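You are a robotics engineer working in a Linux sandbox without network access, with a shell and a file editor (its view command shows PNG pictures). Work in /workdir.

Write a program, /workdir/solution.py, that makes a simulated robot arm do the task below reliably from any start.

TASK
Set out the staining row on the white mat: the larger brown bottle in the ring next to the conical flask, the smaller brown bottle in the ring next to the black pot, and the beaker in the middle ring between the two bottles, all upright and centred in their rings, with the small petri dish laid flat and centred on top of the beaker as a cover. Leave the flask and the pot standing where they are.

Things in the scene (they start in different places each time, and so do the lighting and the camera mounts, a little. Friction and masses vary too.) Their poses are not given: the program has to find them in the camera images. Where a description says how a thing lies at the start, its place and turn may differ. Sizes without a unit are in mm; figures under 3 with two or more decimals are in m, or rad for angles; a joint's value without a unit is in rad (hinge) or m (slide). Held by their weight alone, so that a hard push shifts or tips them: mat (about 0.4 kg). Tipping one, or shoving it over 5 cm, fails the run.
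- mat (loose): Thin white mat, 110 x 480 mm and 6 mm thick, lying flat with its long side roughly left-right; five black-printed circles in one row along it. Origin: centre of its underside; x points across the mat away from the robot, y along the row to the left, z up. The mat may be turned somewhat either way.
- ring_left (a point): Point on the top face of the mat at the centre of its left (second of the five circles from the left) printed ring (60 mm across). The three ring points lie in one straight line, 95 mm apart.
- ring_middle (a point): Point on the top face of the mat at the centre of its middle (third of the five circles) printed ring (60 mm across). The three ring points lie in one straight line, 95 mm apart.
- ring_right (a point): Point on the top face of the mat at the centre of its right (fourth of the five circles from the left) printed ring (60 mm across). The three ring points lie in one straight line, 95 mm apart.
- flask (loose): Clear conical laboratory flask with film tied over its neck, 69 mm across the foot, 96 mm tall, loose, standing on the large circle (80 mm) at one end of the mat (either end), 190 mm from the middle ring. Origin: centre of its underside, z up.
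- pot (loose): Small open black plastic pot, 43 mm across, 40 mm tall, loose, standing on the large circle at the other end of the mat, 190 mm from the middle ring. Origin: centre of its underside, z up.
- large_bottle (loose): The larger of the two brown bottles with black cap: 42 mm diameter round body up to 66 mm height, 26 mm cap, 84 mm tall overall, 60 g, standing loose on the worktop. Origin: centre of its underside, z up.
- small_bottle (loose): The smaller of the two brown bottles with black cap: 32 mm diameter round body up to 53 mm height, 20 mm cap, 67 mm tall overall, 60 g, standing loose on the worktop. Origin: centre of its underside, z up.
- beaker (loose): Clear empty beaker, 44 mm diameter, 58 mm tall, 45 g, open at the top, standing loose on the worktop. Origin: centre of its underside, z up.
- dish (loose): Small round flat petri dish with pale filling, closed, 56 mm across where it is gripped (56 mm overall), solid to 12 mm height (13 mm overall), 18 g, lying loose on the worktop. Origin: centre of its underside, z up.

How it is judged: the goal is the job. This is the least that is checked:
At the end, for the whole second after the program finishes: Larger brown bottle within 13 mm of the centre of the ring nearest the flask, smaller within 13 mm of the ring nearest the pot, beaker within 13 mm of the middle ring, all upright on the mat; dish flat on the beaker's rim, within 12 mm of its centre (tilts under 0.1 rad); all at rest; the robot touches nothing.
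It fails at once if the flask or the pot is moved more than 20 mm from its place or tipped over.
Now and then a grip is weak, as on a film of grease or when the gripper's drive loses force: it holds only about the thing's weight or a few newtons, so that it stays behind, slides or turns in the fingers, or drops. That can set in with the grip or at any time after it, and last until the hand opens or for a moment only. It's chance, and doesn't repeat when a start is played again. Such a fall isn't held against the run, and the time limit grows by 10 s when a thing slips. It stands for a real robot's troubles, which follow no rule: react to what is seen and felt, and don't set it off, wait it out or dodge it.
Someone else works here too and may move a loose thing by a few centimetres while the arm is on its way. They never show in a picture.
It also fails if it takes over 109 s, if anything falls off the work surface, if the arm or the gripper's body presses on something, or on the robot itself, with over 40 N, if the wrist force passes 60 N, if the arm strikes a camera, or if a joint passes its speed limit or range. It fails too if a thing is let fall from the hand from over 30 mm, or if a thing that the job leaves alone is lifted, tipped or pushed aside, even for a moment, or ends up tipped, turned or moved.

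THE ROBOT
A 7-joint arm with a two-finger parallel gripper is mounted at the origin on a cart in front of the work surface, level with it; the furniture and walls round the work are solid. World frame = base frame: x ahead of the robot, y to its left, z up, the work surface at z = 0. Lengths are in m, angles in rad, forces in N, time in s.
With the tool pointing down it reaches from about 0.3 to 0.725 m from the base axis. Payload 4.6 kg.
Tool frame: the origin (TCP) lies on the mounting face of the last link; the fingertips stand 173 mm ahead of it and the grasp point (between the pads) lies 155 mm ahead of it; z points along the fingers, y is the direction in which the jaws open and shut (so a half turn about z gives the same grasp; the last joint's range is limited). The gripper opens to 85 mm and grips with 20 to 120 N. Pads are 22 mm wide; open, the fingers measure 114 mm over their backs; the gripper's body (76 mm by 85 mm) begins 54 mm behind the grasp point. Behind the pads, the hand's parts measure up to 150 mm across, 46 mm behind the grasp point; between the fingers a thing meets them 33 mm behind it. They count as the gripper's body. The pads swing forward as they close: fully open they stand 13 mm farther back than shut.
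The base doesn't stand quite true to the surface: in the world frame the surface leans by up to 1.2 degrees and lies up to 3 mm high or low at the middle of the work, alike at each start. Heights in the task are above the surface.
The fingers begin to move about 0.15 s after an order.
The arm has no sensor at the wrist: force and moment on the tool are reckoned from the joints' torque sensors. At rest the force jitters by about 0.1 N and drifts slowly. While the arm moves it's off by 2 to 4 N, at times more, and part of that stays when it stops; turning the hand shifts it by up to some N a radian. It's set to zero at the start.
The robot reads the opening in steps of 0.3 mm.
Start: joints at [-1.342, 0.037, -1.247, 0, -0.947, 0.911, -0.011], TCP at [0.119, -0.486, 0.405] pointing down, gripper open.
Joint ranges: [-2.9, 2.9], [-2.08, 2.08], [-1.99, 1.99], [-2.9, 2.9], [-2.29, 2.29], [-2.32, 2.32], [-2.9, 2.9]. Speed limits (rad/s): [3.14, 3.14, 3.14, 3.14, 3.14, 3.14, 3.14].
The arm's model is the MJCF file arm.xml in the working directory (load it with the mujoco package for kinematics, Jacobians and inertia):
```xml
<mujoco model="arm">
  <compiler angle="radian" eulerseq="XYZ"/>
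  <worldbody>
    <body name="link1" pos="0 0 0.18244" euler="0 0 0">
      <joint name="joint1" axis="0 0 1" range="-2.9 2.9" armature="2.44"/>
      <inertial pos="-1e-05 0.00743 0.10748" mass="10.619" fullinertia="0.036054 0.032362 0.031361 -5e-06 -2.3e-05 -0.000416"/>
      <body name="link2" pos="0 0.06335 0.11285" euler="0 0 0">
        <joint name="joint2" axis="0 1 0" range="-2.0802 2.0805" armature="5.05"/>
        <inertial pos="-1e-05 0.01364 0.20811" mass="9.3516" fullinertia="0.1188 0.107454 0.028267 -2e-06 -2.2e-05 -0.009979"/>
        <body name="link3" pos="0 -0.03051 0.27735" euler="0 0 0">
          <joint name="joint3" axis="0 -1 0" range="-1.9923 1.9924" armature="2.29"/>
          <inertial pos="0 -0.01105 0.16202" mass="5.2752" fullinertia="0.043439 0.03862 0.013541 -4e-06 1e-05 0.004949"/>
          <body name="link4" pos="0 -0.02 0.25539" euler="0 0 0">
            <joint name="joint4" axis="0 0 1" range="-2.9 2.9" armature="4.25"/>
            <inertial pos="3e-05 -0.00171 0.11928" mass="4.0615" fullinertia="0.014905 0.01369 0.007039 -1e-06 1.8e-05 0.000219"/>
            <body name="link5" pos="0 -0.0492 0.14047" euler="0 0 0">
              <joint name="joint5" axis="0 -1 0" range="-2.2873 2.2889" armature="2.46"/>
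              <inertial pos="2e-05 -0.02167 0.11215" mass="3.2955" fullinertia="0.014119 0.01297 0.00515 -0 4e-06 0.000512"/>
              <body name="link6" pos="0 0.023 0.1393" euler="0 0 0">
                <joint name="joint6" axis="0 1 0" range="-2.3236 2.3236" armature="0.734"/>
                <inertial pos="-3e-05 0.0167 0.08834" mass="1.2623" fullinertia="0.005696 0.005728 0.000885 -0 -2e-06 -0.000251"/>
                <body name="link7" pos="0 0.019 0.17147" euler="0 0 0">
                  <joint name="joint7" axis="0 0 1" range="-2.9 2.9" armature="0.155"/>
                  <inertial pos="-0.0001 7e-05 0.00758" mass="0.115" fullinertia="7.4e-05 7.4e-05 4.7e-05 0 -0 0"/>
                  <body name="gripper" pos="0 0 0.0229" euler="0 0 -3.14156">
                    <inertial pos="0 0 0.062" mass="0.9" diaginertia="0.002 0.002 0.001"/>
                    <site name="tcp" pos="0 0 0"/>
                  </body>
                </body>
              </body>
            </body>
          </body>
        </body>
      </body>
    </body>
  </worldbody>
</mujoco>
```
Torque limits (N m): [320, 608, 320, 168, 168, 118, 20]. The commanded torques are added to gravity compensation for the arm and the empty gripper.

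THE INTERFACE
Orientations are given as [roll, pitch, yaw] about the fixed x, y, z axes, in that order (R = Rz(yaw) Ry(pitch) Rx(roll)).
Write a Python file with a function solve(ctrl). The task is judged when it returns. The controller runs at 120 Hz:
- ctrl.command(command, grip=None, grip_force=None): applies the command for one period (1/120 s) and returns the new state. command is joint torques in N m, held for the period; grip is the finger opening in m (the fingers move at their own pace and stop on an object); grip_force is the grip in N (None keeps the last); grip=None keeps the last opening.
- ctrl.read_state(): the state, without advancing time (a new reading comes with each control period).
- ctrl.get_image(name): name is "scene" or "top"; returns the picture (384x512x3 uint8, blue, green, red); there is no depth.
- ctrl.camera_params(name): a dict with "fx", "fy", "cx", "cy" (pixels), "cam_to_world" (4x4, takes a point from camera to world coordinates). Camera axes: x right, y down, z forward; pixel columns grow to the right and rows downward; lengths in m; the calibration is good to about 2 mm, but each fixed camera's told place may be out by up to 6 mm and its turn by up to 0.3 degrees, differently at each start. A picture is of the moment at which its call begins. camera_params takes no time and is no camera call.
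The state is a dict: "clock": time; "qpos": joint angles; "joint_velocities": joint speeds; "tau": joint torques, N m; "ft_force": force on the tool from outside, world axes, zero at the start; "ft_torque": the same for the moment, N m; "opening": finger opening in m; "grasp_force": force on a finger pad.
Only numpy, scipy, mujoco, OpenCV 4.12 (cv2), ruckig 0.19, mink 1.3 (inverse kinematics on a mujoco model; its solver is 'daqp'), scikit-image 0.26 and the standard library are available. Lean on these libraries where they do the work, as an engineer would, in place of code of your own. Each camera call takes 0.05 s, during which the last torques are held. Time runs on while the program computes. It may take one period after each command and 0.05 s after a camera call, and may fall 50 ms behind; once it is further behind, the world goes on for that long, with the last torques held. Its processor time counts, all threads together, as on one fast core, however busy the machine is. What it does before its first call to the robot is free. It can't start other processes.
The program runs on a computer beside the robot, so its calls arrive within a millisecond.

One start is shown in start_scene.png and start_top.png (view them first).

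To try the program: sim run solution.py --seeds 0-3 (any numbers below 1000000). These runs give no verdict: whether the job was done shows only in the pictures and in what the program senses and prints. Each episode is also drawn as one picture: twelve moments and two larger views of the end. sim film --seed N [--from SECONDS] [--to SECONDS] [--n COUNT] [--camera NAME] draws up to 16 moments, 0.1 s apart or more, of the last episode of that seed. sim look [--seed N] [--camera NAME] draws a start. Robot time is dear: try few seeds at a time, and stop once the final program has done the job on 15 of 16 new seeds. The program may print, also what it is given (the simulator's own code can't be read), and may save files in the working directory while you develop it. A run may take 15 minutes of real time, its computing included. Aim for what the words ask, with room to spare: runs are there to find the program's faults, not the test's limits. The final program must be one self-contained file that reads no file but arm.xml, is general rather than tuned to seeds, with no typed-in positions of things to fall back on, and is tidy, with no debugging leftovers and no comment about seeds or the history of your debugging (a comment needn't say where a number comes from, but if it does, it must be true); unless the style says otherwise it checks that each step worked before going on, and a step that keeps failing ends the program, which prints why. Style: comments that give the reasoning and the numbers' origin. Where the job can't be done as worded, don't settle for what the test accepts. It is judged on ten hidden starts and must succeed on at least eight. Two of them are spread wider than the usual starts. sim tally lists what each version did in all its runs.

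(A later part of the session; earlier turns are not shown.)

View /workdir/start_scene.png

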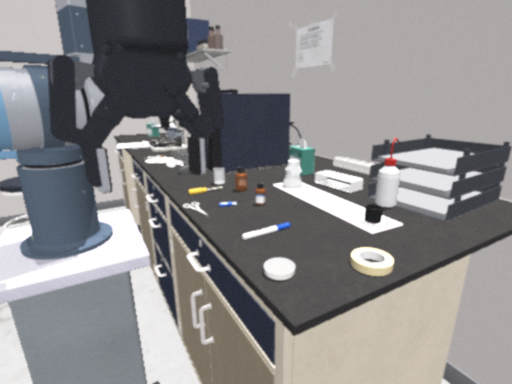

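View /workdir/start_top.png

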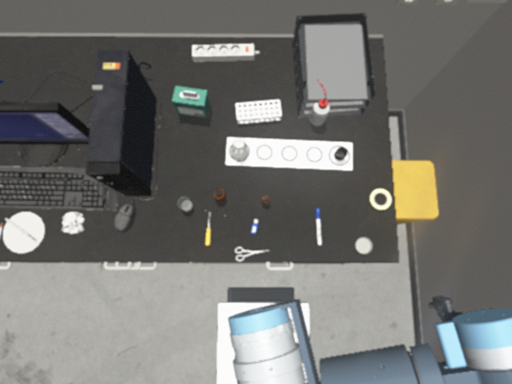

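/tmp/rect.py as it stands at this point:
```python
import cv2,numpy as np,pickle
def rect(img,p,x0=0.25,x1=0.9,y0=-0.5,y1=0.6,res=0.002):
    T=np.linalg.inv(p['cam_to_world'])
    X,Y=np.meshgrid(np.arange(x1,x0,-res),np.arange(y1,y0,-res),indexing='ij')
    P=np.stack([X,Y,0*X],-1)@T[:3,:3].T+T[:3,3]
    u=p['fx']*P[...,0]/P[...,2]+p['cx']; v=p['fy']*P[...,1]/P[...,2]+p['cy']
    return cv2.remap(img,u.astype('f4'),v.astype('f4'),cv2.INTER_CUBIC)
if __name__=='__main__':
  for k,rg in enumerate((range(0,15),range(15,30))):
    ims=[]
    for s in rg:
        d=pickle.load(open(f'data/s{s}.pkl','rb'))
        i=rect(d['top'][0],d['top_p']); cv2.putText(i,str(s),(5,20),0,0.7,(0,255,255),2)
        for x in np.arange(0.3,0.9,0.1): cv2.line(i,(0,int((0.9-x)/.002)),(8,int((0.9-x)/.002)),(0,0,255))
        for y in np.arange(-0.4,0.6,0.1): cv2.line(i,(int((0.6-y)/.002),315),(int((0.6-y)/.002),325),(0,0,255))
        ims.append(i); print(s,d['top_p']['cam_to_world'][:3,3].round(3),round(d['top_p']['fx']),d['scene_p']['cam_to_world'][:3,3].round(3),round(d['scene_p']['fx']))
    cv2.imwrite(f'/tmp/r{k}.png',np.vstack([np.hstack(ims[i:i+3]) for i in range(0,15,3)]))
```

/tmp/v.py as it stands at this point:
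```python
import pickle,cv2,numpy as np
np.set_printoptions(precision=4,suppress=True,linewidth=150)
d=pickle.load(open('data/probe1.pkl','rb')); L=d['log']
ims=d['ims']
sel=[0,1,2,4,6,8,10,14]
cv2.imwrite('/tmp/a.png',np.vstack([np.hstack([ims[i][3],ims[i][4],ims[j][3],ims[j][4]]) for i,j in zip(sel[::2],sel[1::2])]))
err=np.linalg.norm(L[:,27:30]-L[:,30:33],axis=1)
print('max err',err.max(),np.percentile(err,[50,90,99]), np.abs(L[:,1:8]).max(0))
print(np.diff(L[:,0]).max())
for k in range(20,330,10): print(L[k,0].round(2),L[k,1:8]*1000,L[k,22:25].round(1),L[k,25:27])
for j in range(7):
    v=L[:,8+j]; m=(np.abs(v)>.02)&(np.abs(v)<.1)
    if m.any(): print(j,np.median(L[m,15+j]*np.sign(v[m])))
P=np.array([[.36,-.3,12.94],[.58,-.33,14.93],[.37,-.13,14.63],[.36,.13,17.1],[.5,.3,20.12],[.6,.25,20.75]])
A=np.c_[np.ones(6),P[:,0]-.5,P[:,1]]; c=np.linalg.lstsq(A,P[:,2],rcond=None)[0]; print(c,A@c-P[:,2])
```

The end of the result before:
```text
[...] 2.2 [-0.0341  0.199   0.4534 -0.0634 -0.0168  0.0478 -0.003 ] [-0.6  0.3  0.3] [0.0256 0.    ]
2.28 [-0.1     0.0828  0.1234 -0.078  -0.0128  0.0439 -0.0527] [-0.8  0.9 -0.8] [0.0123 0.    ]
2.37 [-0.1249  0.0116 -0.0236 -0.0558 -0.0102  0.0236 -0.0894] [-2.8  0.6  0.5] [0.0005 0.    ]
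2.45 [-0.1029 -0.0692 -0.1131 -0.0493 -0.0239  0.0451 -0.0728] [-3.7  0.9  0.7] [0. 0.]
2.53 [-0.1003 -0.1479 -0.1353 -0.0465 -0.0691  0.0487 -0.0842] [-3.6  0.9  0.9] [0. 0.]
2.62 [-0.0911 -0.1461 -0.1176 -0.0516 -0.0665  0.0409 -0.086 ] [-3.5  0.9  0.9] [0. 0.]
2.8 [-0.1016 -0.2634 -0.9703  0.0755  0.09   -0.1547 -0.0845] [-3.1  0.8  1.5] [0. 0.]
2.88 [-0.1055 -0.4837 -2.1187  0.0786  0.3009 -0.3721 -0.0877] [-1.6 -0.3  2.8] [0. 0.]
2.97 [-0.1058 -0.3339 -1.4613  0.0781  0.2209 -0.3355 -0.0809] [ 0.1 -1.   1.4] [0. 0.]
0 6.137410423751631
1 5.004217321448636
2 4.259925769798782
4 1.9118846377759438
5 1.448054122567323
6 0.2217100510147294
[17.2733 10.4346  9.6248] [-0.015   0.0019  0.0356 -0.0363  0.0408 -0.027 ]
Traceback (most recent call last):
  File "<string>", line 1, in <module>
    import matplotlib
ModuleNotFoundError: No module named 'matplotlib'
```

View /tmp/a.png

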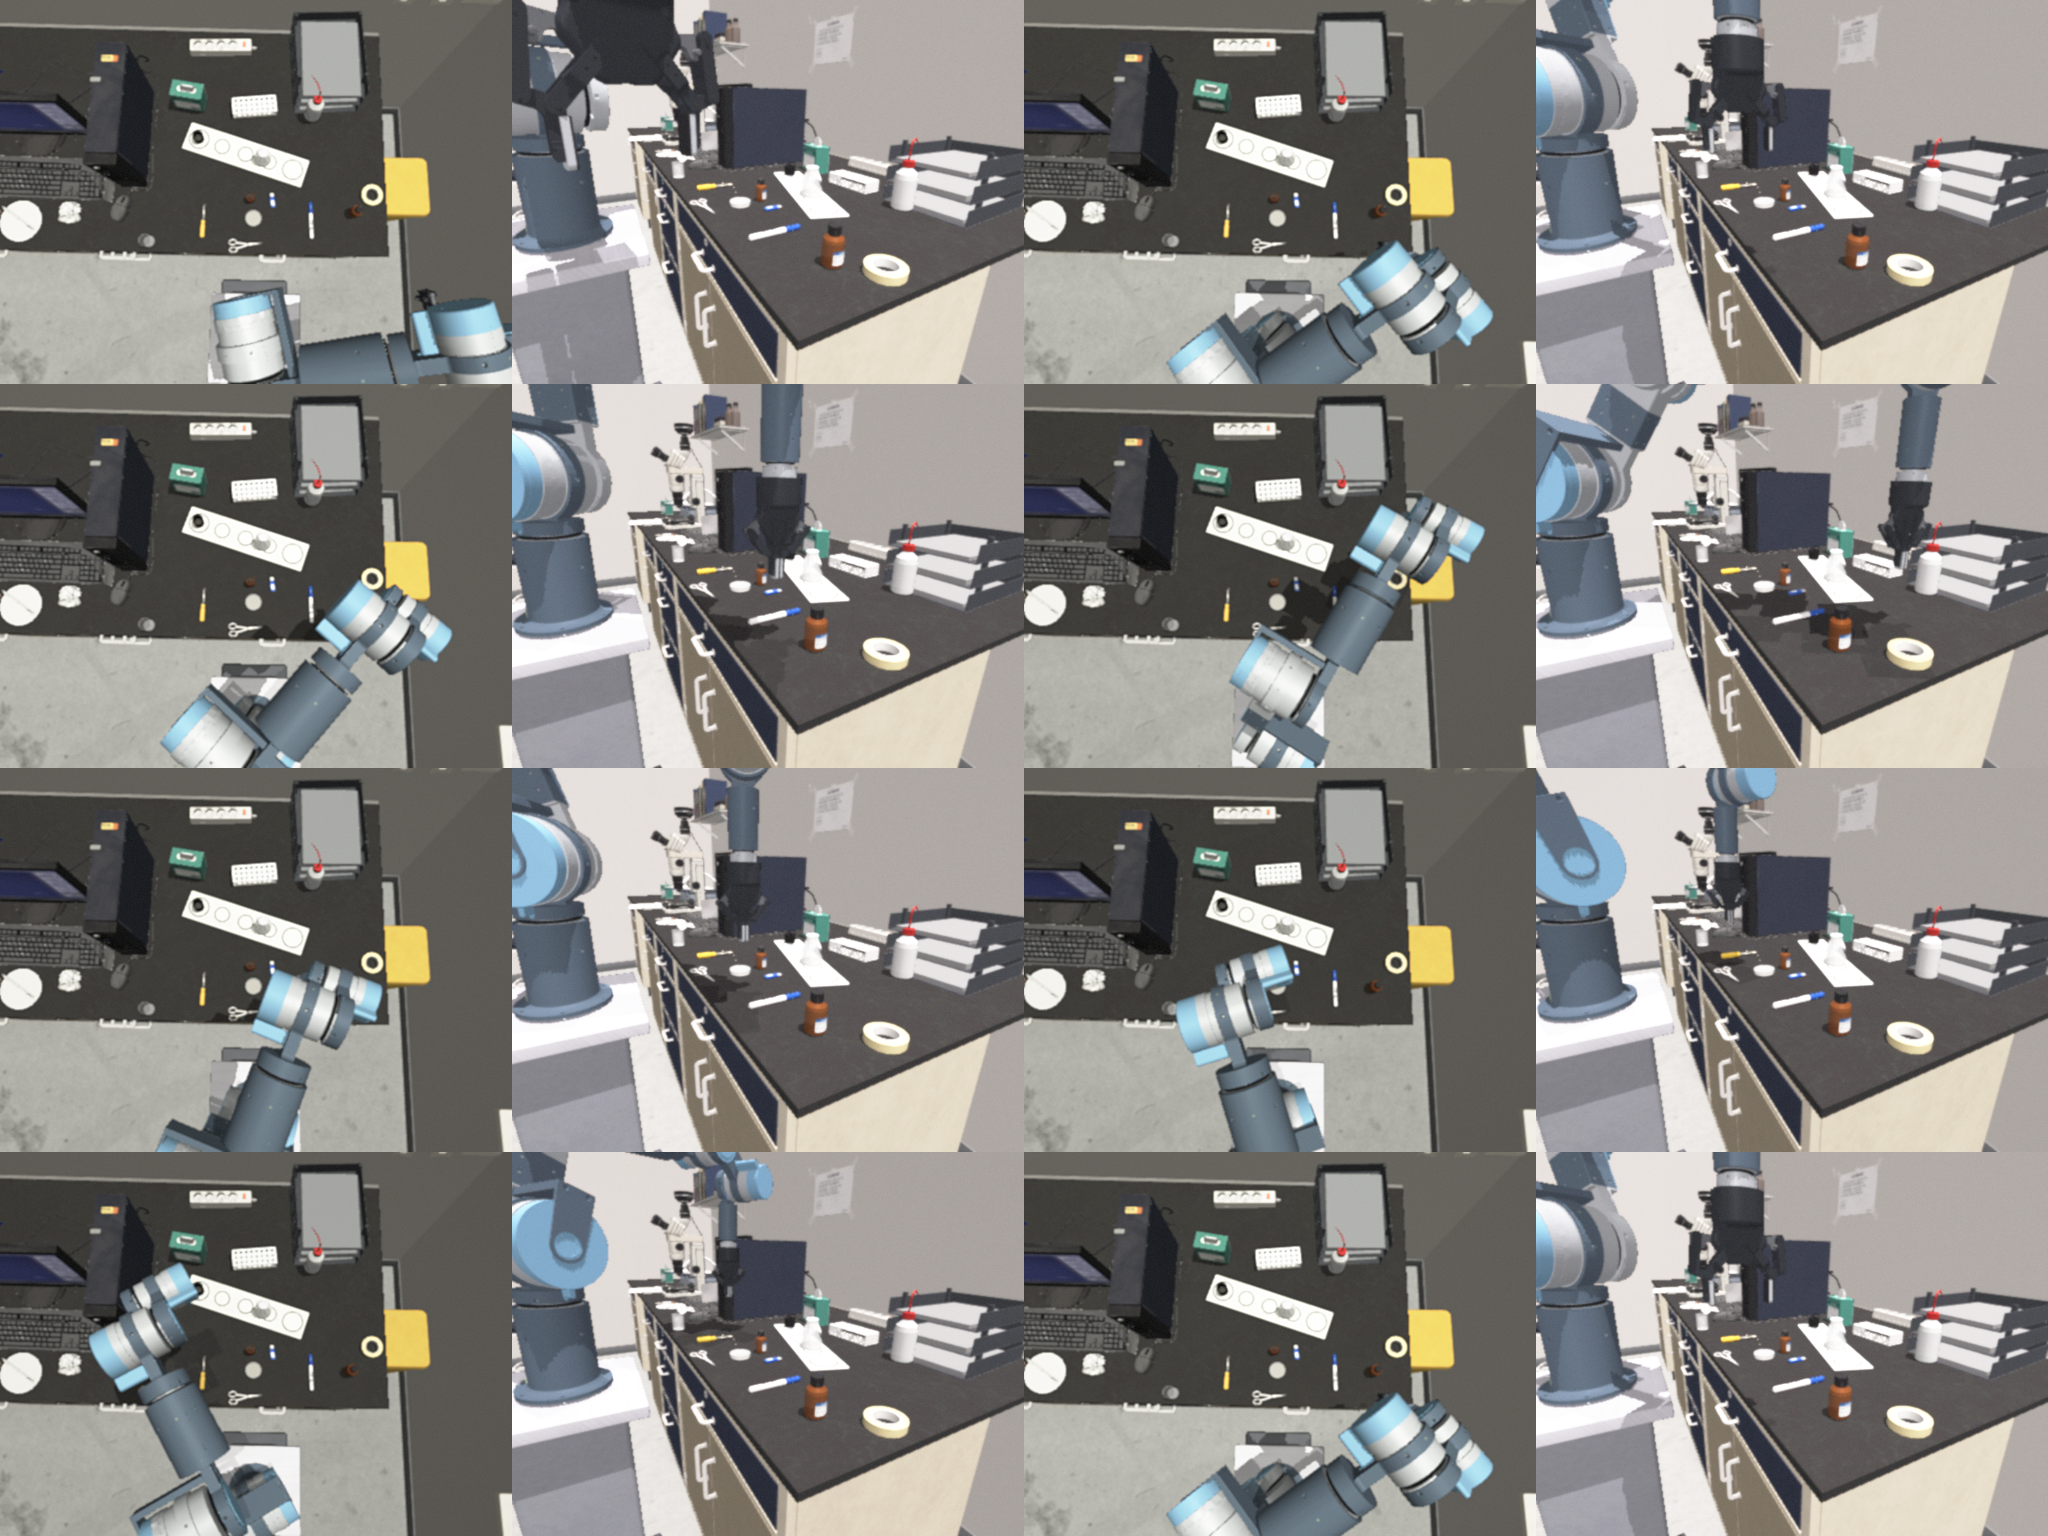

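```bash
cd /workdir; cat > /tmp/v.py <<'E'
import pickle,cv2,numpy as np,sys
sys.path.insert(0,'/tmp')
from rect import rect
ims=[]
for s in (6,13,14,20,23,25,10,24):
    d=pickle.load(open(f'data/s{s}.pkl','rb'))
    i=rect(d['top'][0],d['top_p'],0.3,0.75,-0.48,0.52,0.001)
    i=(255*(i/255.)**0.7).astype('u1')
    ims.append(i[:450,:1000])
cv2.imwrite('/tmp/a.png',np.vstack([np.hstack(ims[i:i+2]) for i in range(0,8,2)]))
for s in range(30):
    d=pickle.load(open(f'data/s{s}.pkl','rb'))
    i=rect(d['top'][0],d['top_p']).astype(float)
    def at(x,y): 
        r,c=int((0.9-x)/.002),int((0.6-y)/.002); return i[r-3:r+4,c-3:c+4].mean((0,1)).round()
    t=i[160:215,490:540,2]; m=t>170; yy,xx=np.nonzero(m)
    print(s,'bench',np.median(i[100:290,110:480].reshape(-1,3),0),'side',at(.7,.47),'front',at(.56,.48),'tape',(yy.mean()*2).round(1),(xx.mean()*2).round(1))
E
python3 /tmp/v.py
```

View /tmp/a.png

```text
0 bench [62. 66. 67.] side [43. 38. 35.] front [29. 29. 29.] tape 55.4 54.1
1 bench [61. 66. 69.] side [41. 37. 35.] front [24. 24. 24.] tape 62.1 49.1
2 bench [57. 61. 62.] side [28. 25. 23.] front [21. 23. 23.] tape 53.0 53.0
3 bench [64. 67. 68.] side [38. 33. 32.] front [25. 25. 25.] tape 56.6 59.3
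4 bench [64. 69. 69.] side [27. 24. 22.] front [16. 16. 16.] tape 66.4 50.9
5 bench [64. 69. 72.] side [28. 24. 22.] front [16. 17. 17.] tape 60.7 52.8
6 bench [72. 74. 76.] side [31. 27. 26.] front [26. 25. 26.] tape 55.0 57.1
7 bench [61. 64. 65.] side [29. 24. 24.] front [18. 19. 19.] tape 54.3 53.8
8 bench [61. 66. 70.] side [26. 23. 21.] front [19. 19. 19.] tape 59.0 56.5
9 bench [62. 66. 68.] side [28. 24. 23.] front [22. 22. 22.] tape 51.2 52.4
10 bench [68. 72. 75.] side [46. 41. 38.] front [32. 33. 34.] tape 58.9 50.2
11 bench [61. 64. 66.] side [34. 30. 27.] front [23. 23. 23.] tape 65.3 53.9
12 bench [65. 69. 70.] side [34. 29. 27.] front [21. 21. 21.] tape 59.4 49.7
13 bench [71. 76. 77.] side [45. 40. 38.] front [32. 33. 33.] tape 54.2 53.0
14 bench [61. 65. 67.] side [40. 34. 33.] front [26. 27. 27.] tape 57.5 48.3
15 bench [76. 80. 82.] side [35. 30. 30.] front [25. 26. 26.] tape 57.8 50.2
16 bench [64. 68. 69.] side [31. 27. 25.] front [19. 19. 19.] tape 59.8 59.4
17 bench [65. 72. 75.] side [31. 29. 28.] front [24. 25. 26.] tape 64.1 50.6
18 bench [62. 66. 67.] side [37. 32. 30.] front [26. 26. 26.] tape 57.7 49.5
19 bench [68. 71. 73.] side [38. 34. 32.] front [29. 30. 30.] tape 53.8 49.1
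20 bench [61. 64. 65.] side [66. 57. 54.] front [35. 35. 36.] tape 58.0 61.2
21 bench [76. 79. 80.] side [49. 46. 45.] front [38. 39. 39.] tape 52.6 50.1
22 bench [64. 67. 70.] side [29. 25. 23.] front [19. 19. 20.] tape 60.2 56.8
23 bench [53. 57. 59.] side [31. 27. 26.] front [24. 24. 24.] tape 57.8 59.1
24 bench [70. 73. 75.] side [23. 19. 18.] front [14. 14. 14.] tape 61.5 48.4
25 bench [67. 70. 73.] side [38. 33. 32.] front [29. 29. 30.] tape 61.6 53.4
26 bench [67. 70. 71.] side [33. 28. 26.] front [21. 22. 21.] tape 65.9 49.8
27 bench [61. 65. 67.] side [37. 32. 30.] front [20. 21. 21.] tape 52.7 56.3
28 bench [65. 67. 68.] side [36. 30. 29.] front [22. 21. 22.] tape 56.3 48.5
29 bench [61. 65. 67.] side [36. 31. 29.] front [23. 23. 24.] tape 59.2 49.7
```

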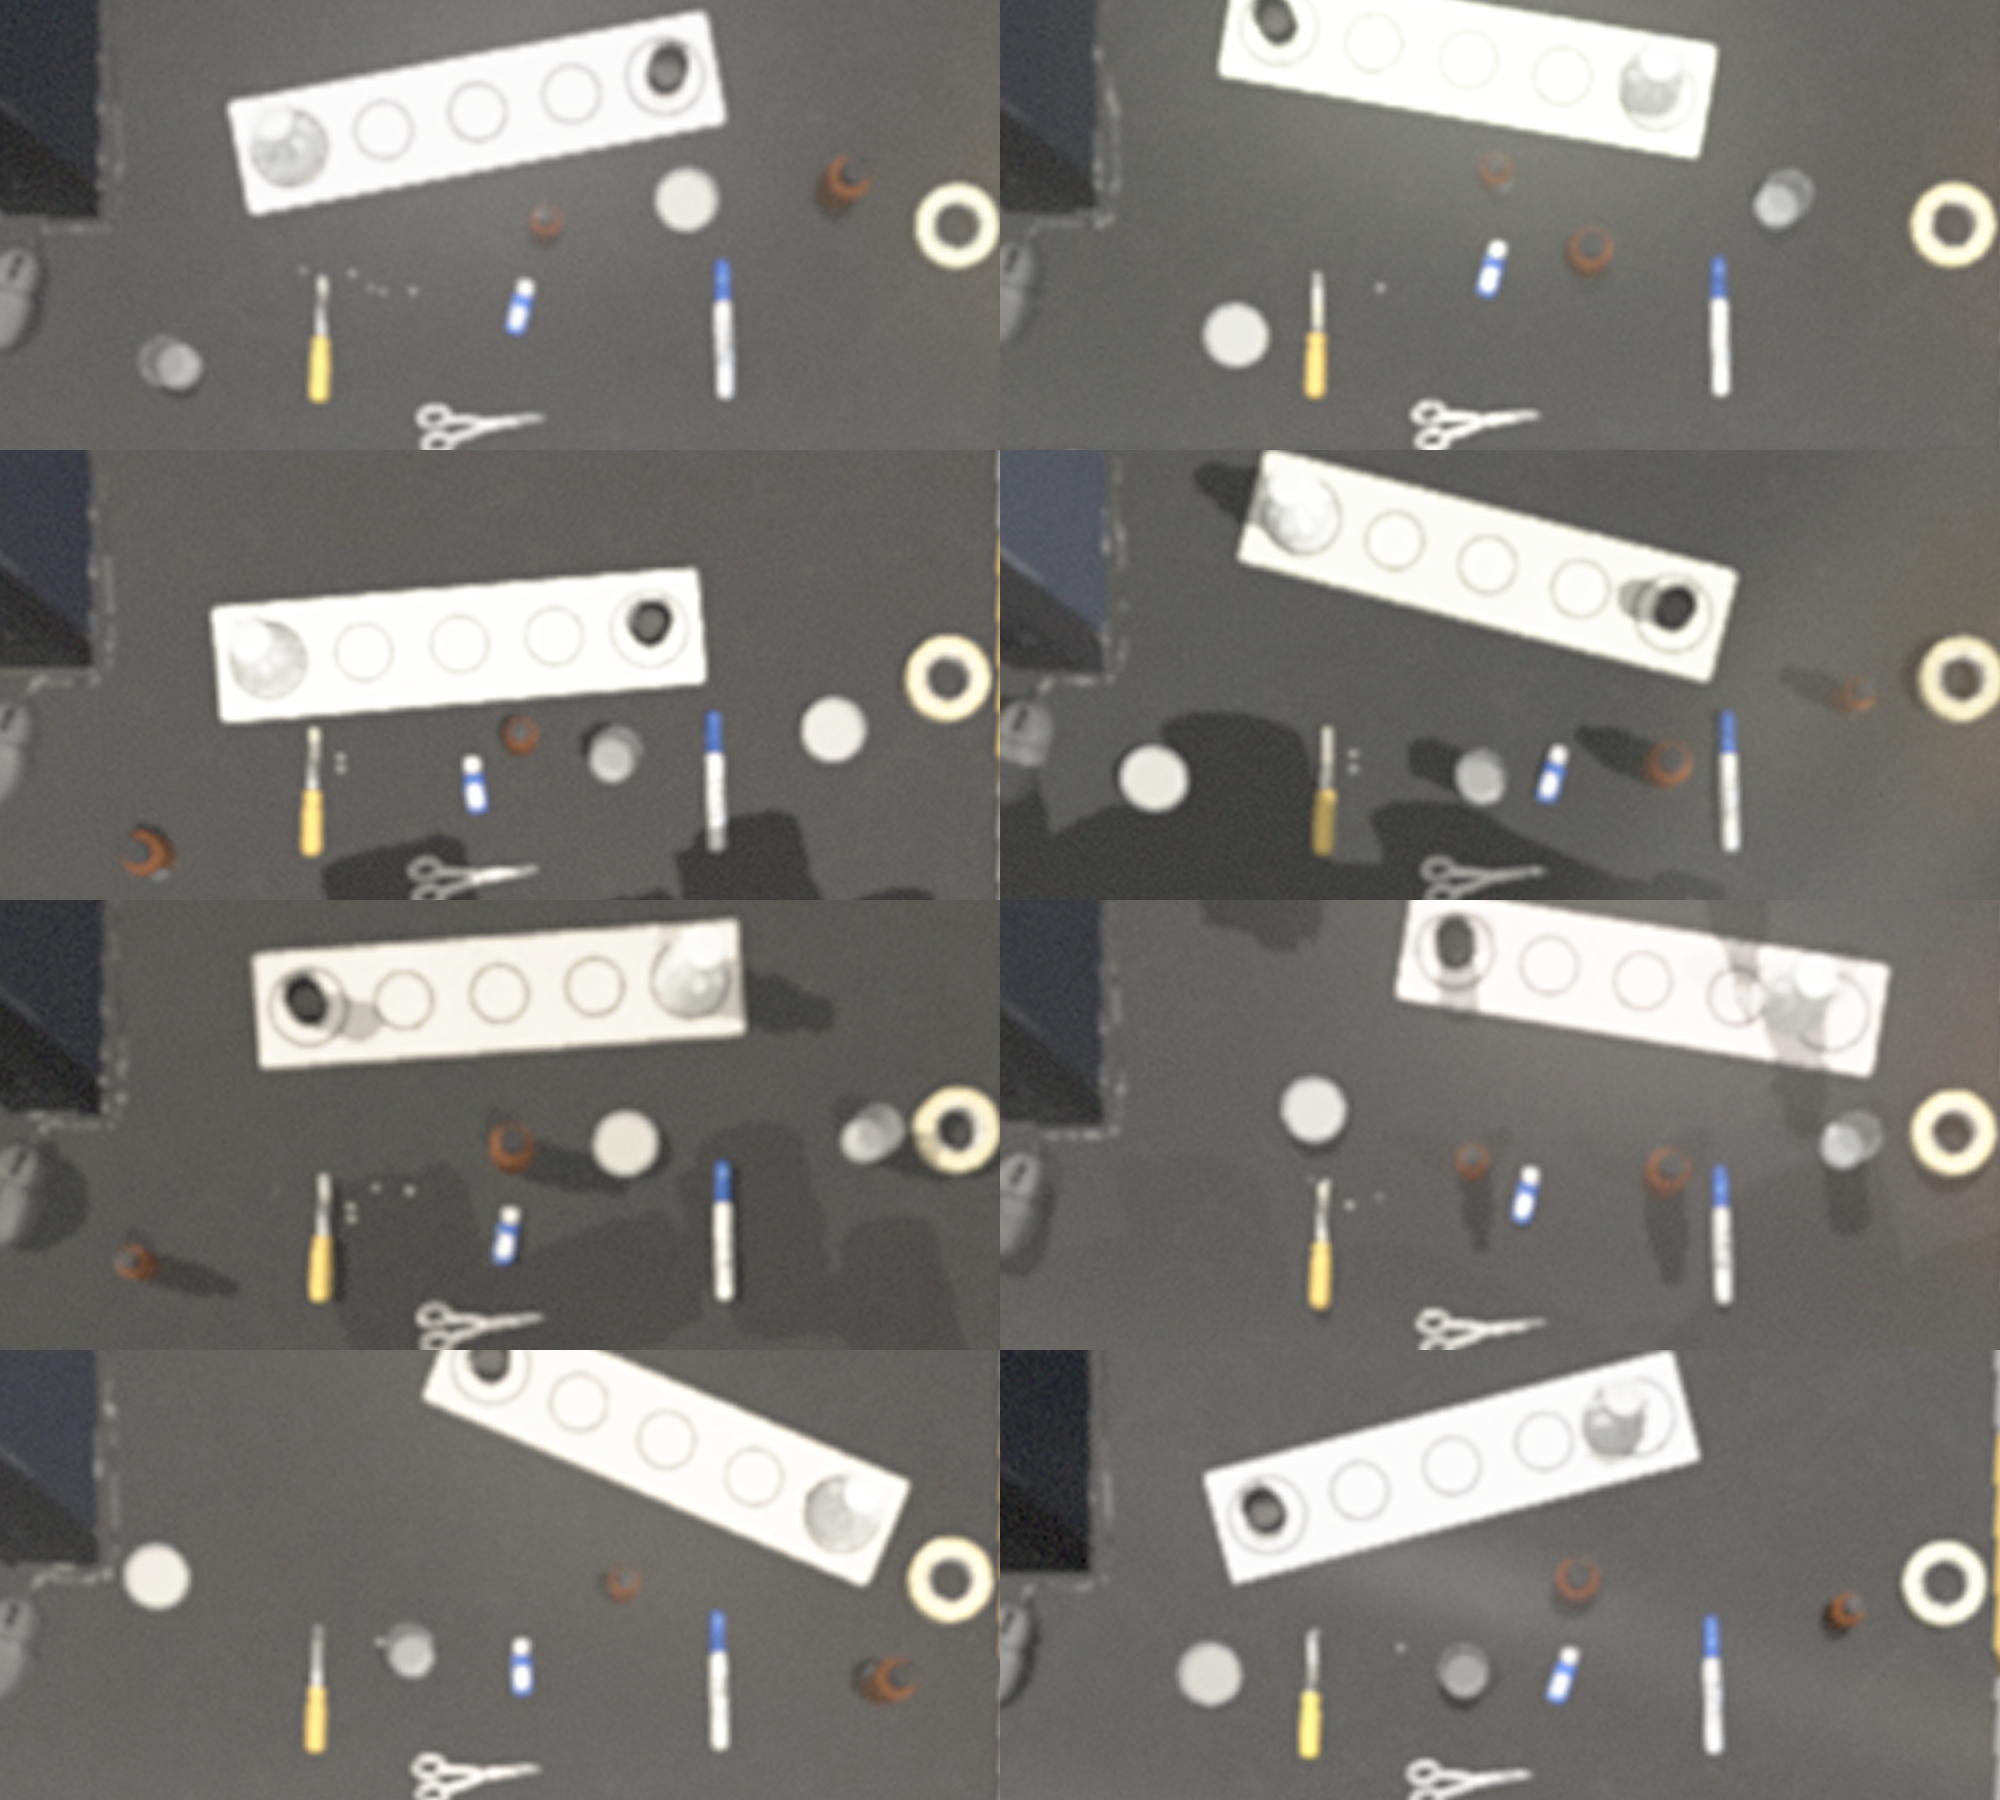

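```bash
cd /workdir; cat > vis.py <<'E'
import cv2
import numpy as np
from dataclasses import dataclass
from scipy import ndimage
from scipy.optimize import least_squares
from scipy.spatial.transform import Rotation
from scipy.special import ndtr
from skimage.feature import peak_local_max

BENCH_TO_WORLD = np.eye(4)
BENCH_TO_WORLD[:3, :3] = Rotation.from_rotvec([0.0096, -0.0104, 0]).as_matrix()
BENCH_TO_WORLD[2, 3] = -0.0059
MAT_SIZE = np.array([0.110, 0.480]); MAT_TOP=0.006; RING_PITCH=0.095

@dataclass(frozen=True)
class Kind:
    name: str
    tiers: tuple
    parts: tuple
    grasp_height: float = 0.0
    @property
    def radius(self): return self.tiers[0][0]
    @property
    def height(self): return self.tiers[-1][1]

def bottle(name, r, h, rc, H, g):
    return Kind(name, ((r,h),(rc,H)), (((r,0),(r,h)), ((r,h-0.006),(r,h-.004),(rc,h+.003)), ((rc,h+.003),(rc,H))), g)
LARGE=bottle('large bottle',.021,.066,.013,.084,.058)
SMALL=bottle('small bottle',.016,.053,.010,.067,.043)
BEAKER=Kind('beaker',((.022,.058),),(((.022,0),(.022,.058)),((.022,.058),),((.020,.058),),((.021,.002),)),.043)
DISH=Kind('dish',((.028,.013),),(((.028,0),(.028,.013)),),.016)
POT=Kind('pot',((.0215,.040),),(((.019,0),(.0215,.040)),))
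FLASK=Kind('flask',((.0345,.03),(.029,.075),(.022,.096)),(((.0345,.003),(.0345,.01),(.018,.08)),((.019,.096),)))

CELL=0.0025
GRID_X=np.arange(0.27,0.86,CELL); GRID_Y=np.arange(-0.50,0.56,CELL)
GRID=np.stack(np.meshgrid(GRID_X,GRID_Y,indexing='ij'),-1)
def cell_of(xy): return (np.asarray(xy)-GRID[0,0])/CELL
def unit(a): return np.stack([np.cos(a),np.sin(a)],-1)
def lift(xy,z): return np.concatenate([xy,np.full(np.shape(xy)[:-1]+(1,),z)],-1)
def disc(d): 
    n=int(d/CELL)|1
    return cv2.getStructuringElement(cv2.MORPH_ELLIPSE,(n,n))
CIRCLE=unit(np.linspace(0,2*np.pi,24,endpoint=False))

class Camera:
    def __init__(self,p):
        K=np.array([[p['fx'],0,p['cx']],[0,p['fy'],p['cy']],[0,0,1]])
        to_cam=np.linalg.inv(p['cam_to_world'])@BENCH_TO_WORLD
        self.P=K@to_cam[:3]; self.position=np.linalg.inv(to_cam)[:3,3]
        self.bench_pixels=self.project(lift(GRID,0)).astype('f4')
    def project(self,pts):
        h=pts@self.P[:,:3].T+self.P[:,3]
        return h[...,:2]/h[...,2:]
    def rectify(self,img): return cv2.remap(img,self.bench_pixels,None,cv2.INTER_LINEAR,borderMode=cv2.BORDER_REPLICATE)
    def below(self,xy,z):
        return xy+(self.position[:2]-xy)*z/self.position[2]
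    def inside(self,points,pixels):
        hull=cv2.convexHull(self.project(points).astype('f4'))[:,0].astype(float)
        edge=np.roll(hull,-1,0)-hull
        normal=edge[:,::-1]*[-1,1]/(np.linalg.norm(edge,axis=1,keepdims=True)+1e-9)
        return (pixels@normal.T-(hull*normal).sum(1)).min(1)

def solid(part,xy,z): return np.vstack([lift(xy+r*CIRCLE,z+h) for r,h in part])
def whole(kind,xy,z): return solid(sum(kind.parts,()),xy,z)

@dataclass
class Mat:
    centre: np.ndarray
    yaw: float
    def local(self,xy): return (xy-self.centre)@np.stack([unit(self.yaw),unit(self.yaw+np.pi/2)],1)
    def point(self,local): return self.centre+np.asarray(local)@np.stack([unit(self.yaw),unit(self.yaw+np.pi/2)])
    def depth(self,xy): return (MAT_SIZE/2-np.abs(self.local(xy))).min(-1)
    def corners(self): return lift(self.point(MAT_SIZE/2*[[1,1],[1,-1],[-1,-1],[-1,1]]),MAT_TOP)

def sample(img,px): return ndimage.map_coordinates(img,[px[...,1],px[...,0]],order=1,mode='nearest')

def find_mat(cam,grey):
    coarse=(cam.rectify(grey)[::2,::2]>150).astype('f4')
    off=np.stack(np.meshgrid(np.arange(-36,37),np.arange(-54,55),indexing='ij'),-1)*2*CELL
    best=(-np.inf,None)
    for yaw in np.radians(np.arange(-36,37,4)):
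        d=Mat(np.zeros(2),yaw).depth(off)
        k=((d>0)*1.-((d<=0)&(d>-.02))).astype('f4')
        s=cv2.filter2D(coarse,-1,k,borderType=cv2.BORDER_CONSTANT)/(d>0).sum()
        i=np.unravel_index(s.argmax(),s.shape)
        if s[i]>best[0]: best=(s[i],Mat(GRID[::2,::2][i],yaw))
    mat=best[1]
    hx,hy=MAT_SIZE/2
    spots=np.array([(s*hx,y) for s in (-1,1) for y in np.linspace(-.22,.22,30)]+[(x,s*hy) for s in (-1,1) for x in np.linspace(-.04,.04,12)])
    out=np.sign(spots)*(np.abs(spots)==MAT_SIZE/2)
    steps=np.linspace(-.014,.014,29)
    for _ in range(3):
        prof=sample(grey,cam.project(lift(mat.point(spots[:,None]+steps[:,None]*out[:,None]),MAT_TOP)))
        fall=np.clip(-np.diff(prof,axis=1),0,None)**2
        edge=mat.point(spots+out*((fall@(steps[1:]+steps[:-1])/2)/(fall.sum(1)+1e-6))[:,None])
        def miss(p): return ((Mat(p[:2],p[2]).local(edge)-spots)*out).sum(1)-np.abs(out)@p[3:]
        r=least_squares(miss,[*mat.centre,mat.yaw,0,0],loss='cauchy',f_scale=.001)
        mat=Mat(r.x[:2],r.x[2])
    return mat,best[0],r.x[3:],np.median(np.abs(r.fun))

BLUR=0.9
def fit(cam,img,kind,xy,z,mat=None,margin=3):
    img=np.atleast_3d(img)
    for _ in range(2):
        pts=whole(kind,xy,z); px=cam.project(pts)
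        lo=np.maximum(px.min(0)-margin,0).astype(int); hi=np.minimum(px.max(0)+margin+2,img.shape[1::-1]).astype(int)
        pixels=np.mgrid[lo[0]:hi[0],lo[1]:hi[1]].reshape(2,-1).T
        depth=cam.inside(pts,pixels); keep=depth>-margin
        if mat is not None:
            m=cam.inside(mat.corners(),pixels)
            keep&=(m>2.5) if z>0 else (m<-2.5)
        pixels=pixels[keep]; seen=img[pixels[:,1],pixels[:,0]]
        if len(pixels)<30: return xy,0,np.zeros((len(kind.parts)+1,img.shape[2]))
        def regress(p):
            A=np.column_stack([np.ones(len(pixels))]+[ndtr(cam.inside(solid(part,p,z),pixels)/BLUR) for part in kind.parts])
            c=np.linalg.solve(A.T@A+0.5*np.diag([0]+[1]*len(kind.parts)),A.T@seen)
            return (A@c-seen).ravel(),c
        x0=xy
        r=least_squares(lambda d: regress(x0+d/1000)[0],[0,0],jac=lambda d: np.stack([(regress(x0+(d+e)/1000)[0]-regress(x0+(d-e)/1000)[0])/.4 for e in np.eye(2)*.2],1),loss='soft_l1',f_scale=seen.std(0).max()*.3,max_nfev=6,ftol=1e-3,bounds=(-8,8))
        xy=x0+r.x/1000
        if np.linalg.norm(r.x)<2: break
    res,c=regress(xy)
    return xy,1-(res**2).sum()/((seen-seen.mean(0))**2).sum(),c
E
cat > /tmp/t.py <<'E'
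import sys,pickle,time; sys.path.insert(0,'/workdir')
from vis import *
cv2.setNumThreads(1)
np.set_printoptions(precision=3,suppress=True,linewidth=200)
for s in range(30):
    d=pickle.load(open(f'data/s{s}.pkl','rb')); cam=Camera(d['top_p']); img=d['top'][0].astype('f4')
    t=time.time(); grey=img.mean(2); mat,sc,gr,rs=find_mat(cam,grey); t1=time.time()-t
    print(s,'mat',mat.centre,round(mat.yaw,3),round(sc,2),gr*1000,round(rs*1000,2),round(t1,3))
    red=img@np.float32([.4,-1.4,1]); 
    R=cam.rectify(red); R=cv2.GaussianBlur(R,(0,0),3.5)-cv2.GaussianBlur(R,(0,0),16)
    R[(GRID[...,0]>.78)|(np.abs(GRID[...,1])>.47)]=0
    for p in peak_local_max(R,min_distance=12,num_peaks=3,exclude_border=False):
        xy=cam.below(GRID[tuple(p)],.05); t=time.time()
        o=[fit(cam,red,k,xy,0,mat) for k in (LARGE,SMALL)]
        print('   red',R[tuple(p)].round(1),*[(a[0],round(float(a[1]),2),a[2].ravel().round()) for a in o],round(time.time()-t,3))
E
OMP_NUM_THREADS=1 python3 /tmp/t.py | sed 's/array//g'
```

```text
0 mat [0.666 0.041] -0.106 0.86 [2.132 2.102] 0.32 0.246
   red 19.1 (([ 0.544, -0.008]), 0.93, ([ -1.,  18.,  21., -34.])) (([ 0.544, -0.008]), 0.76, ([  6.,  24.,  12., -44.])) 0.065
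   red 17.3 (([ 0.436, -0.315]), 0.6, ([ 1., -1.,  6., 18.])) (([ 0.445, -0.329]), 0.92, ([ -1.,  11.,  30., -39.])) 0.054
   red 2.9 (([ 0.565, -0.45 ]), 0.13, ([-4., -1.,  7., -1.])) (([ 0.558, -0.449]), 0.18, ([-1., -6.,  6.,  3.])) 0.054
1 mat [ 0.642 -0.018] 0.155 0.89 [2.693 1.812] 0.23 0.193
   red 19.1 (([ 0.536, -0.282]), 0.93, ([ -0.,  17.,  21., -36.])) (([ 0.527, -0.271]), 0.45, ([ 7., -5., 26., -2.])) 0.048
   red 14.1 (([ 0.417, -0.022]), 0.7, ([-1., -5., 23.,  1.])) (([ 0.42 , -0.022]), 0.95, ([ -1.,  16.,  22., -31.])) 0.058
   red 6.8 (([ 0.556, -0.44 ]), 0.14, ([-7.,  0., 10., -2.])) (([ 0.549, -0.45 ]), 0.15, ([-7., -2., 13., -2.])) 0.053
2 mat [ 0.636 -0.025] -0.129 0.87 [2.632 2.817] 0.27 0.191
   red 19.8 (([ 0.453, -0.353]), 0.72, ([ 2., -2.,  6., 22.])) (([ 0.461, -0.37 ]), 0.91, ([ -0.,  15.,  25., -34.])) 0.067
   red 16.7 (([0.545, 0.153]), 0.91, ([ -0.,  12.,  24., -32.])) (([0.544, 0.153]), 0.71, ([  5.,  12.,  25., -42.])) 0.069
   red 2.4 (([0.652, 0.159]), 0.0, ([0., 0., 0., 0.])) (([0.652, 0.159]), 0.0, ([0., 0., 0., 0.])) 0.001
3 mat [ 0.619 -0.097] 0.093 0.9 [2.313 2.335] 0.35 0.199
   red 17.1 (([0.486, 0.337]), 0.91, ([ -0.,   5.,  34., -36.])) (([0.486, 0.338]), 0.74, ([  5.,   6.,  36., -48.])) 0.07
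   red 13.2 (([0.441, 0.142]), 0.61, ([ 1., -3., 16.,  4.])) (([0.447, 0.145]), 0.94, ([  0.,  11.,  24., -31.])) 0.049
   red 2.2 (([ 0.424, -0.025]), 0.24, ([ 1., -1., -0.,  4.])) (([ 0.426, -0.026]), 0.28, ([ 1., -2.,  3.,  3.])) 0.056
4 mat [ 0.687 -0.001] -0.016 0.85 [1.792 0.906] 0.31 0.181
   red 21.9 (([ 0.442, -0.334]), 0.92, ([ -2.,  10.,  34., -39.])) (([ 0.443, -0.336]), 0.78, ([  4.,  14.,  32., -52.])) 0.092
   red 16.2 (([0.514, 0.036]), 0.62, ([-1., -2., 14.,  9.])) (([0.521, 0.037]), 0.92, ([ -1.,   5.,  36., -35.])) 0.06
   red 3.9 (([ 0.503, -0.411]), 0.47, ([-9., -4., 11.,  1.])) (([ 0.506, -0.418]), 0.67, ([-11.,   4.,  10.,  -3.])) 0.048
5 mat [0.595 0.128] 0.031 0.87 [1.942 0.891] 0.32 0.211
   red 18.3 (([ 0.43 , -0.017]), 0.94, ([ -0.,   9.,  34., -37.])) (([ 0.433, -0.018]), 0.76, ([  8.,  35.,   2., -48.])) 0.064
   red 17.6 (([0.422, 0.376]), 0.63, ([ 1., -1.,  5., 19.])) (([0.428, 0.39 ]), 0.94, ([  0.,   7.,  35., -38.])) 0.061
   red 4.8 (([ 0.508, -0.414]), 0.48, ([-9., -5., 14.,  1.])) (([ 0.512, -0.421]), 0.74, ([-12.,   6.,  13.,  -5.])) 0.045
6 mat [0.636 0.042] 0.193 0.89 [1.958 2.121] 0.23 0.173
   red 16.3 (([ 0.561, -0.315]), 0.94, ([  0.,  10.,  25., -33.])) (([ 0.561, -0.316]), 0.8, ([  5.,   9.,  27., -42.])) 0.097
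   red 11.6 (([ 0.515, -0.024]), 0.63, ([ 0., -1., 12.,  4.])) (([ 0.522, -0.025]), 0.94, ([  0.,   8.,  22., -26.])) 0.065
   red 3.1 (([ 0.447, -0.191]), 0.25, ([ 1., -1., -1.,  5.])) (([ 0.448, -0.193]), 0.42, ([ 1.,  0., -1.,  7.])) 0.035
7 mat [0.658 0.111] 0.067 0.9 [2.438 2.22 ] 0.38 0.175
   red 17.0 (([ 0.46 , -0.009]), 0.94, ([ -1.,   9.,  30., -34.])) (([ 0.461, -0.009]), 0.76, ([  5.,  28.,   8., -46.])) 0.059
   red 15.8 (([0.512, 0.143]), 0.63, ([ 0., -2., 10., 14.])) (([0.522, 0.146]), 0.93, ([ -1.,  10.,  30., -35.])) 0.039
   red 3.2 (([ 0.515, -0.414]), 0.54, ([-8., -4., 12., -1.])) (([ 0.522, -0.425]), 0.67, ([-10.,   9.,   3.,  -4.])) 0.047
8 mat [0.675 0.049] 0.005 0.84 [2.254 2.164] 0.33 0.226
   red 19.6 (([ 0.5  , -0.008]), 0.92, ([  1.,  12.,  30., -36.])) (([ 0.502, -0.008]), 0.8, ([  7.,  28.,  11., -49.])) 0.07
   red 16.7 (([ 0.532, -0.221]), 0.57, ([ 2., -1.,  6., 17.])) (([ 0.541, -0.23 ]), 0.94, ([  1.,   2.,  42., -40.])) 0.044
   red 6.2 (([ 0.51 , -0.417]), 0.48, ([-11.,  -7.,  19.,   1.])) (([ 0.514, -0.425]), 0.74, ([-17.,   8.,  17.,  -6.])) 0.042
9 mat [0.692 0.017] 0.005 0.82 [2.269 2.086] 0.35 0.188
   red 17.5 (([ 0.489, -0.042]), 0.93, ([ -1.,  12.,  28., -35.])) (([ 0.491, -0.043]), 0.75, ([  6.,  24.,  12., -46.])) 0.06
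   red 16.0 (([ 0.485, -0.236]), 0.59, ([ 1., -2.,  6., 17.])) (([ 0.493, -0.246]), 0.93, ([ -0.,   2.,  40., -37.])) 0.047
   red 4.2 (([ 0.517, -0.414]), 0.51, ([-9., -5., 14.,  0.])) (([ 0.521, -0.421]), 0.66, ([-12.,   6.,  10.,  -4.])) 0.043
10 mat [ 0.658 -0.145] -0.397 0.89 [1.975 1.394] 0.15 0.236
   red 17.7 (([ 0.415, -0.361]), 0.92, ([  0.,  13.,  22., -31.])) (([ 0.416, -0.363]), 0.79, ([  6.,  16.,  19., -41.])) 0.101
   red 13.3 (([ 0.501, -0.097]), 0.62, ([ 2., -2.,  8., 11.])) (([ 0.511, -0.101]), 0.9, ([  0.,  10.,  21., -27.])) 0.05
   red 4.4 (([ 0.554, -0.45 ]), 0.07, ([-3., -3.,  9., -4.])) (([ 0.551, -0.456]), 0.16, ([-7.,  0., 12., -4.])) 0.081
11 mat [ 0.646 -0.114] -0.117 0.88 [2.282 1.79 ] 0.2 0.171
   red 20.3 (([ 0.443, -0.35 ]), 0.73, ([ 1., -1.,  9., 18.])) (([ 0.447, -0.361]), 0.77, ([  0.,   6.,  30., -18.])) 0.066
   red 16.5 (([0.544, 0.093]), 0.89, ([ -0.,  15.,  20., -31.])) (([0.531, 0.09 ]), 0.37, ([ 7., -7., 26., -5.])) 0.065
   red 2.9 (([ 0.555, -0.449]), 0.12, ([-5.,  1.,  8., -3.])) (([ 0.548, -0.449]), 0.15, ([-0., -6.,  5.,  3.])) 0.046
12 mat [ 0.694 -0.02 ] -0.199 0.9 [2.383 2.097] 0.17 0.175
   red 17.0 (([ 0.347, -0.276]), 0.93, ([ -1.,   5.,  35., -36.])) (([ 0.347, -0.277]), 0.7, ([  5.,  12.,  28., -49.])) 0.11
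   red 13.4 (([0.502, 0.059]), 0.6, ([-0., -3., 13.,  7.])) (([0.508, 0.061]), 0.94, ([ -1.,   4.,  33., -32.])) 0.049
   red 4.4 (([ 0.559, -0.446]), 0.14, ([-4., -5., 10., -1.])) (([ 0.554, -0.454]), 0.18, ([-6., -4., 12., -1.])) 0.07
13 mat [0.688 0.052] -0.17 0.86 [2.856 3.086] 0.25 0.214
   red 13.9 (([ 0.492, -0.067]), 0.92, ([ -3.,  11.,  20., -28.])) (([ 0.49 , -0.068]), 0.68, ([  2.,  13.,  19., -37.])) 0.085
   red 9.7 (([0.561, 0.024]), 0.59, ([-4., -1.,  6.,  8.])) (([0.571, 0.024]), 0.92, ([ -4.,   4.,  22., -23.])) 0.041
   red 4.9 (([ 0.567, -0.448]), 0.18, ([-3., -2., 10., -1.])) (([ 0.557, -0.458]), 0.23, ([-2., -7., 14., -2.])) 0.076
14 mat [0.554 0.061] 0.084 0.89 [2.562 2.419] 0.38 0.191
   red 20.3 (([0.343, 0.363]), 0.91, ([ -1.,  14.,  29., -39.])) (([0.343, 0.363]), 0.75, ([  6.,  18.,  24., -50.])) 0.07
   red 16.4 (([0.453, 0.001]), 0.66, ([-0., -2., 18.,  4.])) (([0.459, 0.   ]), 0.93, ([ -0.,  17.,  21., -32.])) 0.046
   red 4.8 (([ 0.562, -0.443]), 0.13, ([-4., -0.,  7., -1.])) (([ 0.557, -0.451]), 0.14, ([-4., -2.,  8.,  1.])) 0.036
15 mat [0.649 0.025] 0.022 0.84 [1.799 1.814] 0.3 0.213
   red 18.1 (([0.448, 0.275]), 0.91, ([ -1.,   7.,  33., -37.])) (([0.448, 0.276]), 0.77, ([  4.,  12.,  29., -50.])) 0.085
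   red 13.0 (([ 0.359, -0.286]), 0.57, ([ 1., -1.,  6., 13.])) (([ 0.363, -0.295]), 0.94, ([ -0.,   3.,  32., -31.])) 0.063
   red 3.3 (([ 0.588, -0.442]), 0.26, ([-3.,  5., -0., -0.])) (([ 0.581, -0.451]), 0.17, ([-2.,  4., -0.,  2.])) 0.093
16 mat [0.656 0.086] -0.027 0.84 [2.215 2.228] 0.3 0.176
   red 21.5 (([0.53 , 0.209]), 0.92, ([ -2.,  12.,  32., -39.])) (([0.531, 0.211]), 0.77, ([  4.,  22.,  21., -51.])) 0.064
   red 16.5 (([ 0.547, -0.292]), 0.66, ([-1., -1.,  6., 17.])) (([ 0.556, -0.303]), 0.94, ([ -2.,   5.,  35., -34.])) 0.041
   red 3.6 (([ 0.508, -0.421]), 0.43, ([-8., -5., 11.,  1.])) (([ 0.511, -0.426]), 0.61, ([-11.,   2.,  12.,  -3.])) 0.03
17 mat [ 0.624 -0.011] 0.124 0.9 [1.906 1.468] 0.29 0.196
   red 15.5 (([0.4  , 0.327]), 0.93, ([ -0.,   6.,  30., -32.])) (([0.4  , 0.328]), 0.74, ([  5.,  10.,  26., -44.])) 0.065
   red 13.0 (([ 0.392, -0.279]), 0.58, ([ 0., -1.,  6., 12.])) (([ 0.397, -0.29 ]), 0.94, ([ -0.,   4.,  30., -31.])) 0.044
   red 4.9 (([ 0.556, -0.441]), 0.13, ([-2., -0.,  7., -1.])) (([ 0.547, -0.452]), 0.15, ([-3., -2., 11., -5.])) 0.046
18 mat [0.598 0.09 ] -0.079 0.91 [2.18  1.204] 0.25 0.173
   red 18.5 (([0.353, 0.351]), 0.92, ([ -1.,  15.,  23., -35.])) (([0.349, 0.34 ]), 0.43, ([ 6., -8., 30., -6.])) 0.04
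   red 15.0 (([0.41 , 0.083]), 0.66, ([-1., -4., 20.,  3.])) (([0.415, 0.085]), 0.95, ([ -1.,  16.,  23., -33.])) 0.046
   red 5.2 (([ 0.565, -0.439]), 0.18, ([-7.,  2.,  6., -1.])) (([ 0.555, -0.45 ]), 0.16, ([-6., -1.,  9.,  0.])) 0.048
19 mat [ 0.664 -0.008] 0.029 0.85 [1.975 1.463] 0.33 0.175
   red 18.3 (([ 0.53, -0.1 ]), 0.91, ([ -1.,  14.,  24., -34.])) (([ 0.531, -0.1  ]), 0.79, ([  5.,  20.,  18., -46.])) 0.063
   red 14.0 (([0.5  , 0.118]), 0.65, ([ 1., -2.,  8., 12.])) (([0.51 , 0.122]), 0.92, ([  0.,  12.,  21., -29.])) 0.046
   red 6.5 (([ 0.579, -0.439]), 0.23, ([-8.,  8.,  3., -1.])) (([ 0.579, -0.448]), 0.24, ([-8., 10.,  1., -0.])) 0.076
20 mat [0.633 0.032] -0.252 0.86 [2.205 2.014] 0.18 0.178
   red 14.5 (([ 0.431, -0.142]), 0.85, ([ -1.,  10.,  20., -26.])) (([ 0.419, -0.14 ]), 0.35, ([ 4., -5., 17.,  4.])) 0.068
   red 10.4 (([ 0.491, -0.317]), 0.62, ([-0., -0.,  7.,  7.])) (([ 0.5  , -0.328]), 0.82, ([ -1.,   8.,  15., -20.])) 0.058
   red 2.7 (([ 0.581, -0.146]), 0.0, ([0., 0., 0., 0.])) (([ 0.581, -0.146]), 0.0, ([0., 0., 0., 0.])) 0.004
21 mat [0.669 0.118] 0.23 0.86 [2.784 3.48 ] 0.15 0.181
   red 14.4 (([0.483, 0.268]), 0.91, ([ -2.,   4.,  28., -29.])) (([0.483, 0.268]), 0.78, ([  3.,   5.,  31., -41.])) 0.06
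   red 11.1 (([0.469, 0.077]), 0.6, ([-1., -2., 11.,  6.])) (([0.475, 0.079]), 0.92, ([ -1.,   5.,  25., -26.])) 0.052
   red 5.2 (([ 0.582, -0.445]), 0.23, ([-8.,  7.,  2., -0.])) (([ 0.581, -0.454]), 0.26, ([-8., 10.,  1.,  0.])) 0.074
22 mat [ 0.68  -0.055] -0.028 0.85 [2.34  2.257] 0.29 0.199
   red 19.7 (([0.454, 0.357]), 0.92, ([  0.,  13.,  28., -37.])) (([0.454, 0.358]), 0.79, ([  6.,  18.,  24., -49.])) 0.081
   red 16.8 (([ 0.545, -0.295]), 0.65, ([ 2., -1.,  4., 19.])) (([ 0.555, -0.307]), 0.92, ([  1.,   9.,  31., -37.])) 0.056
   red 4.5 (([ 0.509, -0.418]), 0.56, ([-8., -4., 15.,  0.])) (([ 0.514, -0.427]), 0.7, ([-11.,   9.,   9.,  -5.])) 0.049
23 mat [0.654 0.021] 0.073 0.91 [1.495 1.272] 0.32 0.169
   red 19.2 (([0.494, 0.01 ]), 0.87, ([ -1.,  16.,  22., -31.])) (([0.487, 0.011]), 0.45, ([  5.,  -6.,  37., -21.])) 0.07
   red 13.9 (([0.381, 0.367]), 0.68, ([-1., -0., 16., -1.])) (([0.384, 0.375]), 0.92, ([ -0.,  14.,  18., -28.])) 0.06
   red 2.3 (([0.398, 0.188]), 0.04, ([-0.,  1., -2.,  4.])) (([0.402, 0.189]), 0.07, ([-0.,  3., -3.,  6.])) 0.056
24 mat [0.632 0.068] 0.261 0.88 [1.774 1.123] 0.12 0.171
   red 18.0 (([ 0.477, -0.305]), 0.67, ([ 1., -1.,  7., 18.])) (([ 0.485, -0.317]), 0.94, ([ -0.,  10.,  32., -36.])) 0.051
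   red 14.4 (([ 0.511, -0.054]), 0.93, ([  0.,   5.,  31., -32.])) (([ 0.512, -0.054]), 0.74, ([  6.,  14.,  20., -44.])) 0.065
   red 3.3 (([ 0.556, -0.442]), 0.24, ([-2., -3.,  7.,  0.])) (([ 0.551, -0.45 ]), 0.32, ([-2., -4.,  9.,  0.])) 0.047
25 mat [ 0.667 -0.122] -0.163 0.88 [1.393 0.779] 0.21 0.235
   red 13.4 (([ 0.472, -0.141]), 0.93, ([  1.,  11.,  20., -27.])) (([ 0.47, -0.14]), 0.68, ([  5.,  12.,  19., -36.])) 0.077
   red 11.5 (([0.477, 0.048]), 0.67, ([ 1., -3., 16.,  1.])) (([0.483, 0.048]), 0.94, ([  1.,  10.,  20., -26.])) 0.049
   red 5.0 (([ 0.556, -0.448]), 0.18, ([ 0., -4., 12., -2.])) (([ 0.55 , -0.455]), 0.28, ([ 2., -8., 13.,  1.])) 0.076
26 mat [ 0.675 -0.021] 0.151 0.89 [2.374 1.802] 0.35 0.184
   red 16.5 (([0.481, 0.348]), 0.69, ([ 1., -1.,  5., 18.])) (([0.491, 0.362]), 0.92, ([ -1.,  11.,  26., -32.])) 0.061
   red 15.4 (([ 0.521, -0.152]), 0.9, ([ -1.,   6.,  28., -31.])) (([ 0.522, -0.153]), 0.76, ([  3.,  13.,  22., -42.])) 0.061
   red 5.0 (([ 0.551, -0.447]), 0.15, ([-2., -4., 10., -3.])) (([ 0.544, -0.456]), 0.22, ([-5., -3., 14., -4.])) 0.056
27 mat [0.673 0.048] -0.303 0.88 [2.282 2.02 ] 0.12 0.176
   red 18.8 (([ 0.457, -0.363]), 0.93, ([ -2.,  14.,  24., -35.])) (([ 0.458, -0.363]), 0.79, ([  4.,  14.,  25., -44.])) 0.094
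   red 15.9 (([0.491, 0.025]), 0.67, ([-1., -3., 15.,  8.])) (([0.499, 0.025]), 0.93, ([ -1.,  12.,  26., -32.])) 0.071
   red 2.6 (([ 0.516, -0.418]), 0.5, ([-8., -2., 10., -0.])) (([ 0.522, -0.429]), 0.71, ([-10.,   9.,   3.,  -3.])) 0.059
28 mat [0.656 0.058] 0.02 0.83 [2.25  2.231] 0.31 0.205
   red 17.2 (([ 0.551, -0.044]), 0.93, ([ -1.,  13.,  23., -32.])) (([ 0.548, -0.043]), 0.68, ([  4.,   9.,  30., -40.])) 0.087
   red 16.9 (([0.505, 0.311]), 0.64, ([ 1., -2.,  7., 17.])) (([0.515, 0.323]), 0.92, ([ -1.,   9.,  31., -37.])) 0.073
   red 5.6 (([ 0.565, -0.441]), 0.16, ([-6.,  1.,  8., -1.])) (([ 0.559, -0.451]), 0.16, ([-5., -1., 10., -0.])) 0.049
29 mat [0.661 0.004] 0.083 0.9 [2.518 1.304] 0.32 0.203
   red 21.4 (([ 0.563, -0.199]), 0.9, ([ -1.,  16.,  25., -37.])) (([ 0.564, -0.2  ]), 0.79, ([  5.,  21.,  21., -49.])) 0.093
   red 15.4 (([ 0.452, -0.067]), 0.67, ([-0., -3., 16.,  7.])) (([ 0.457, -0.069]), 0.93, ([ -1.,  14.,  24., -30.])) 0.075
   red 4.9 (([ 0.562, -0.446]), 0.11, ([-5.,  0.,  7., -1.])) (([ 0.553, -0.454]), 0.17, ([-7.,  1., 10., -1.])) 0.087
```

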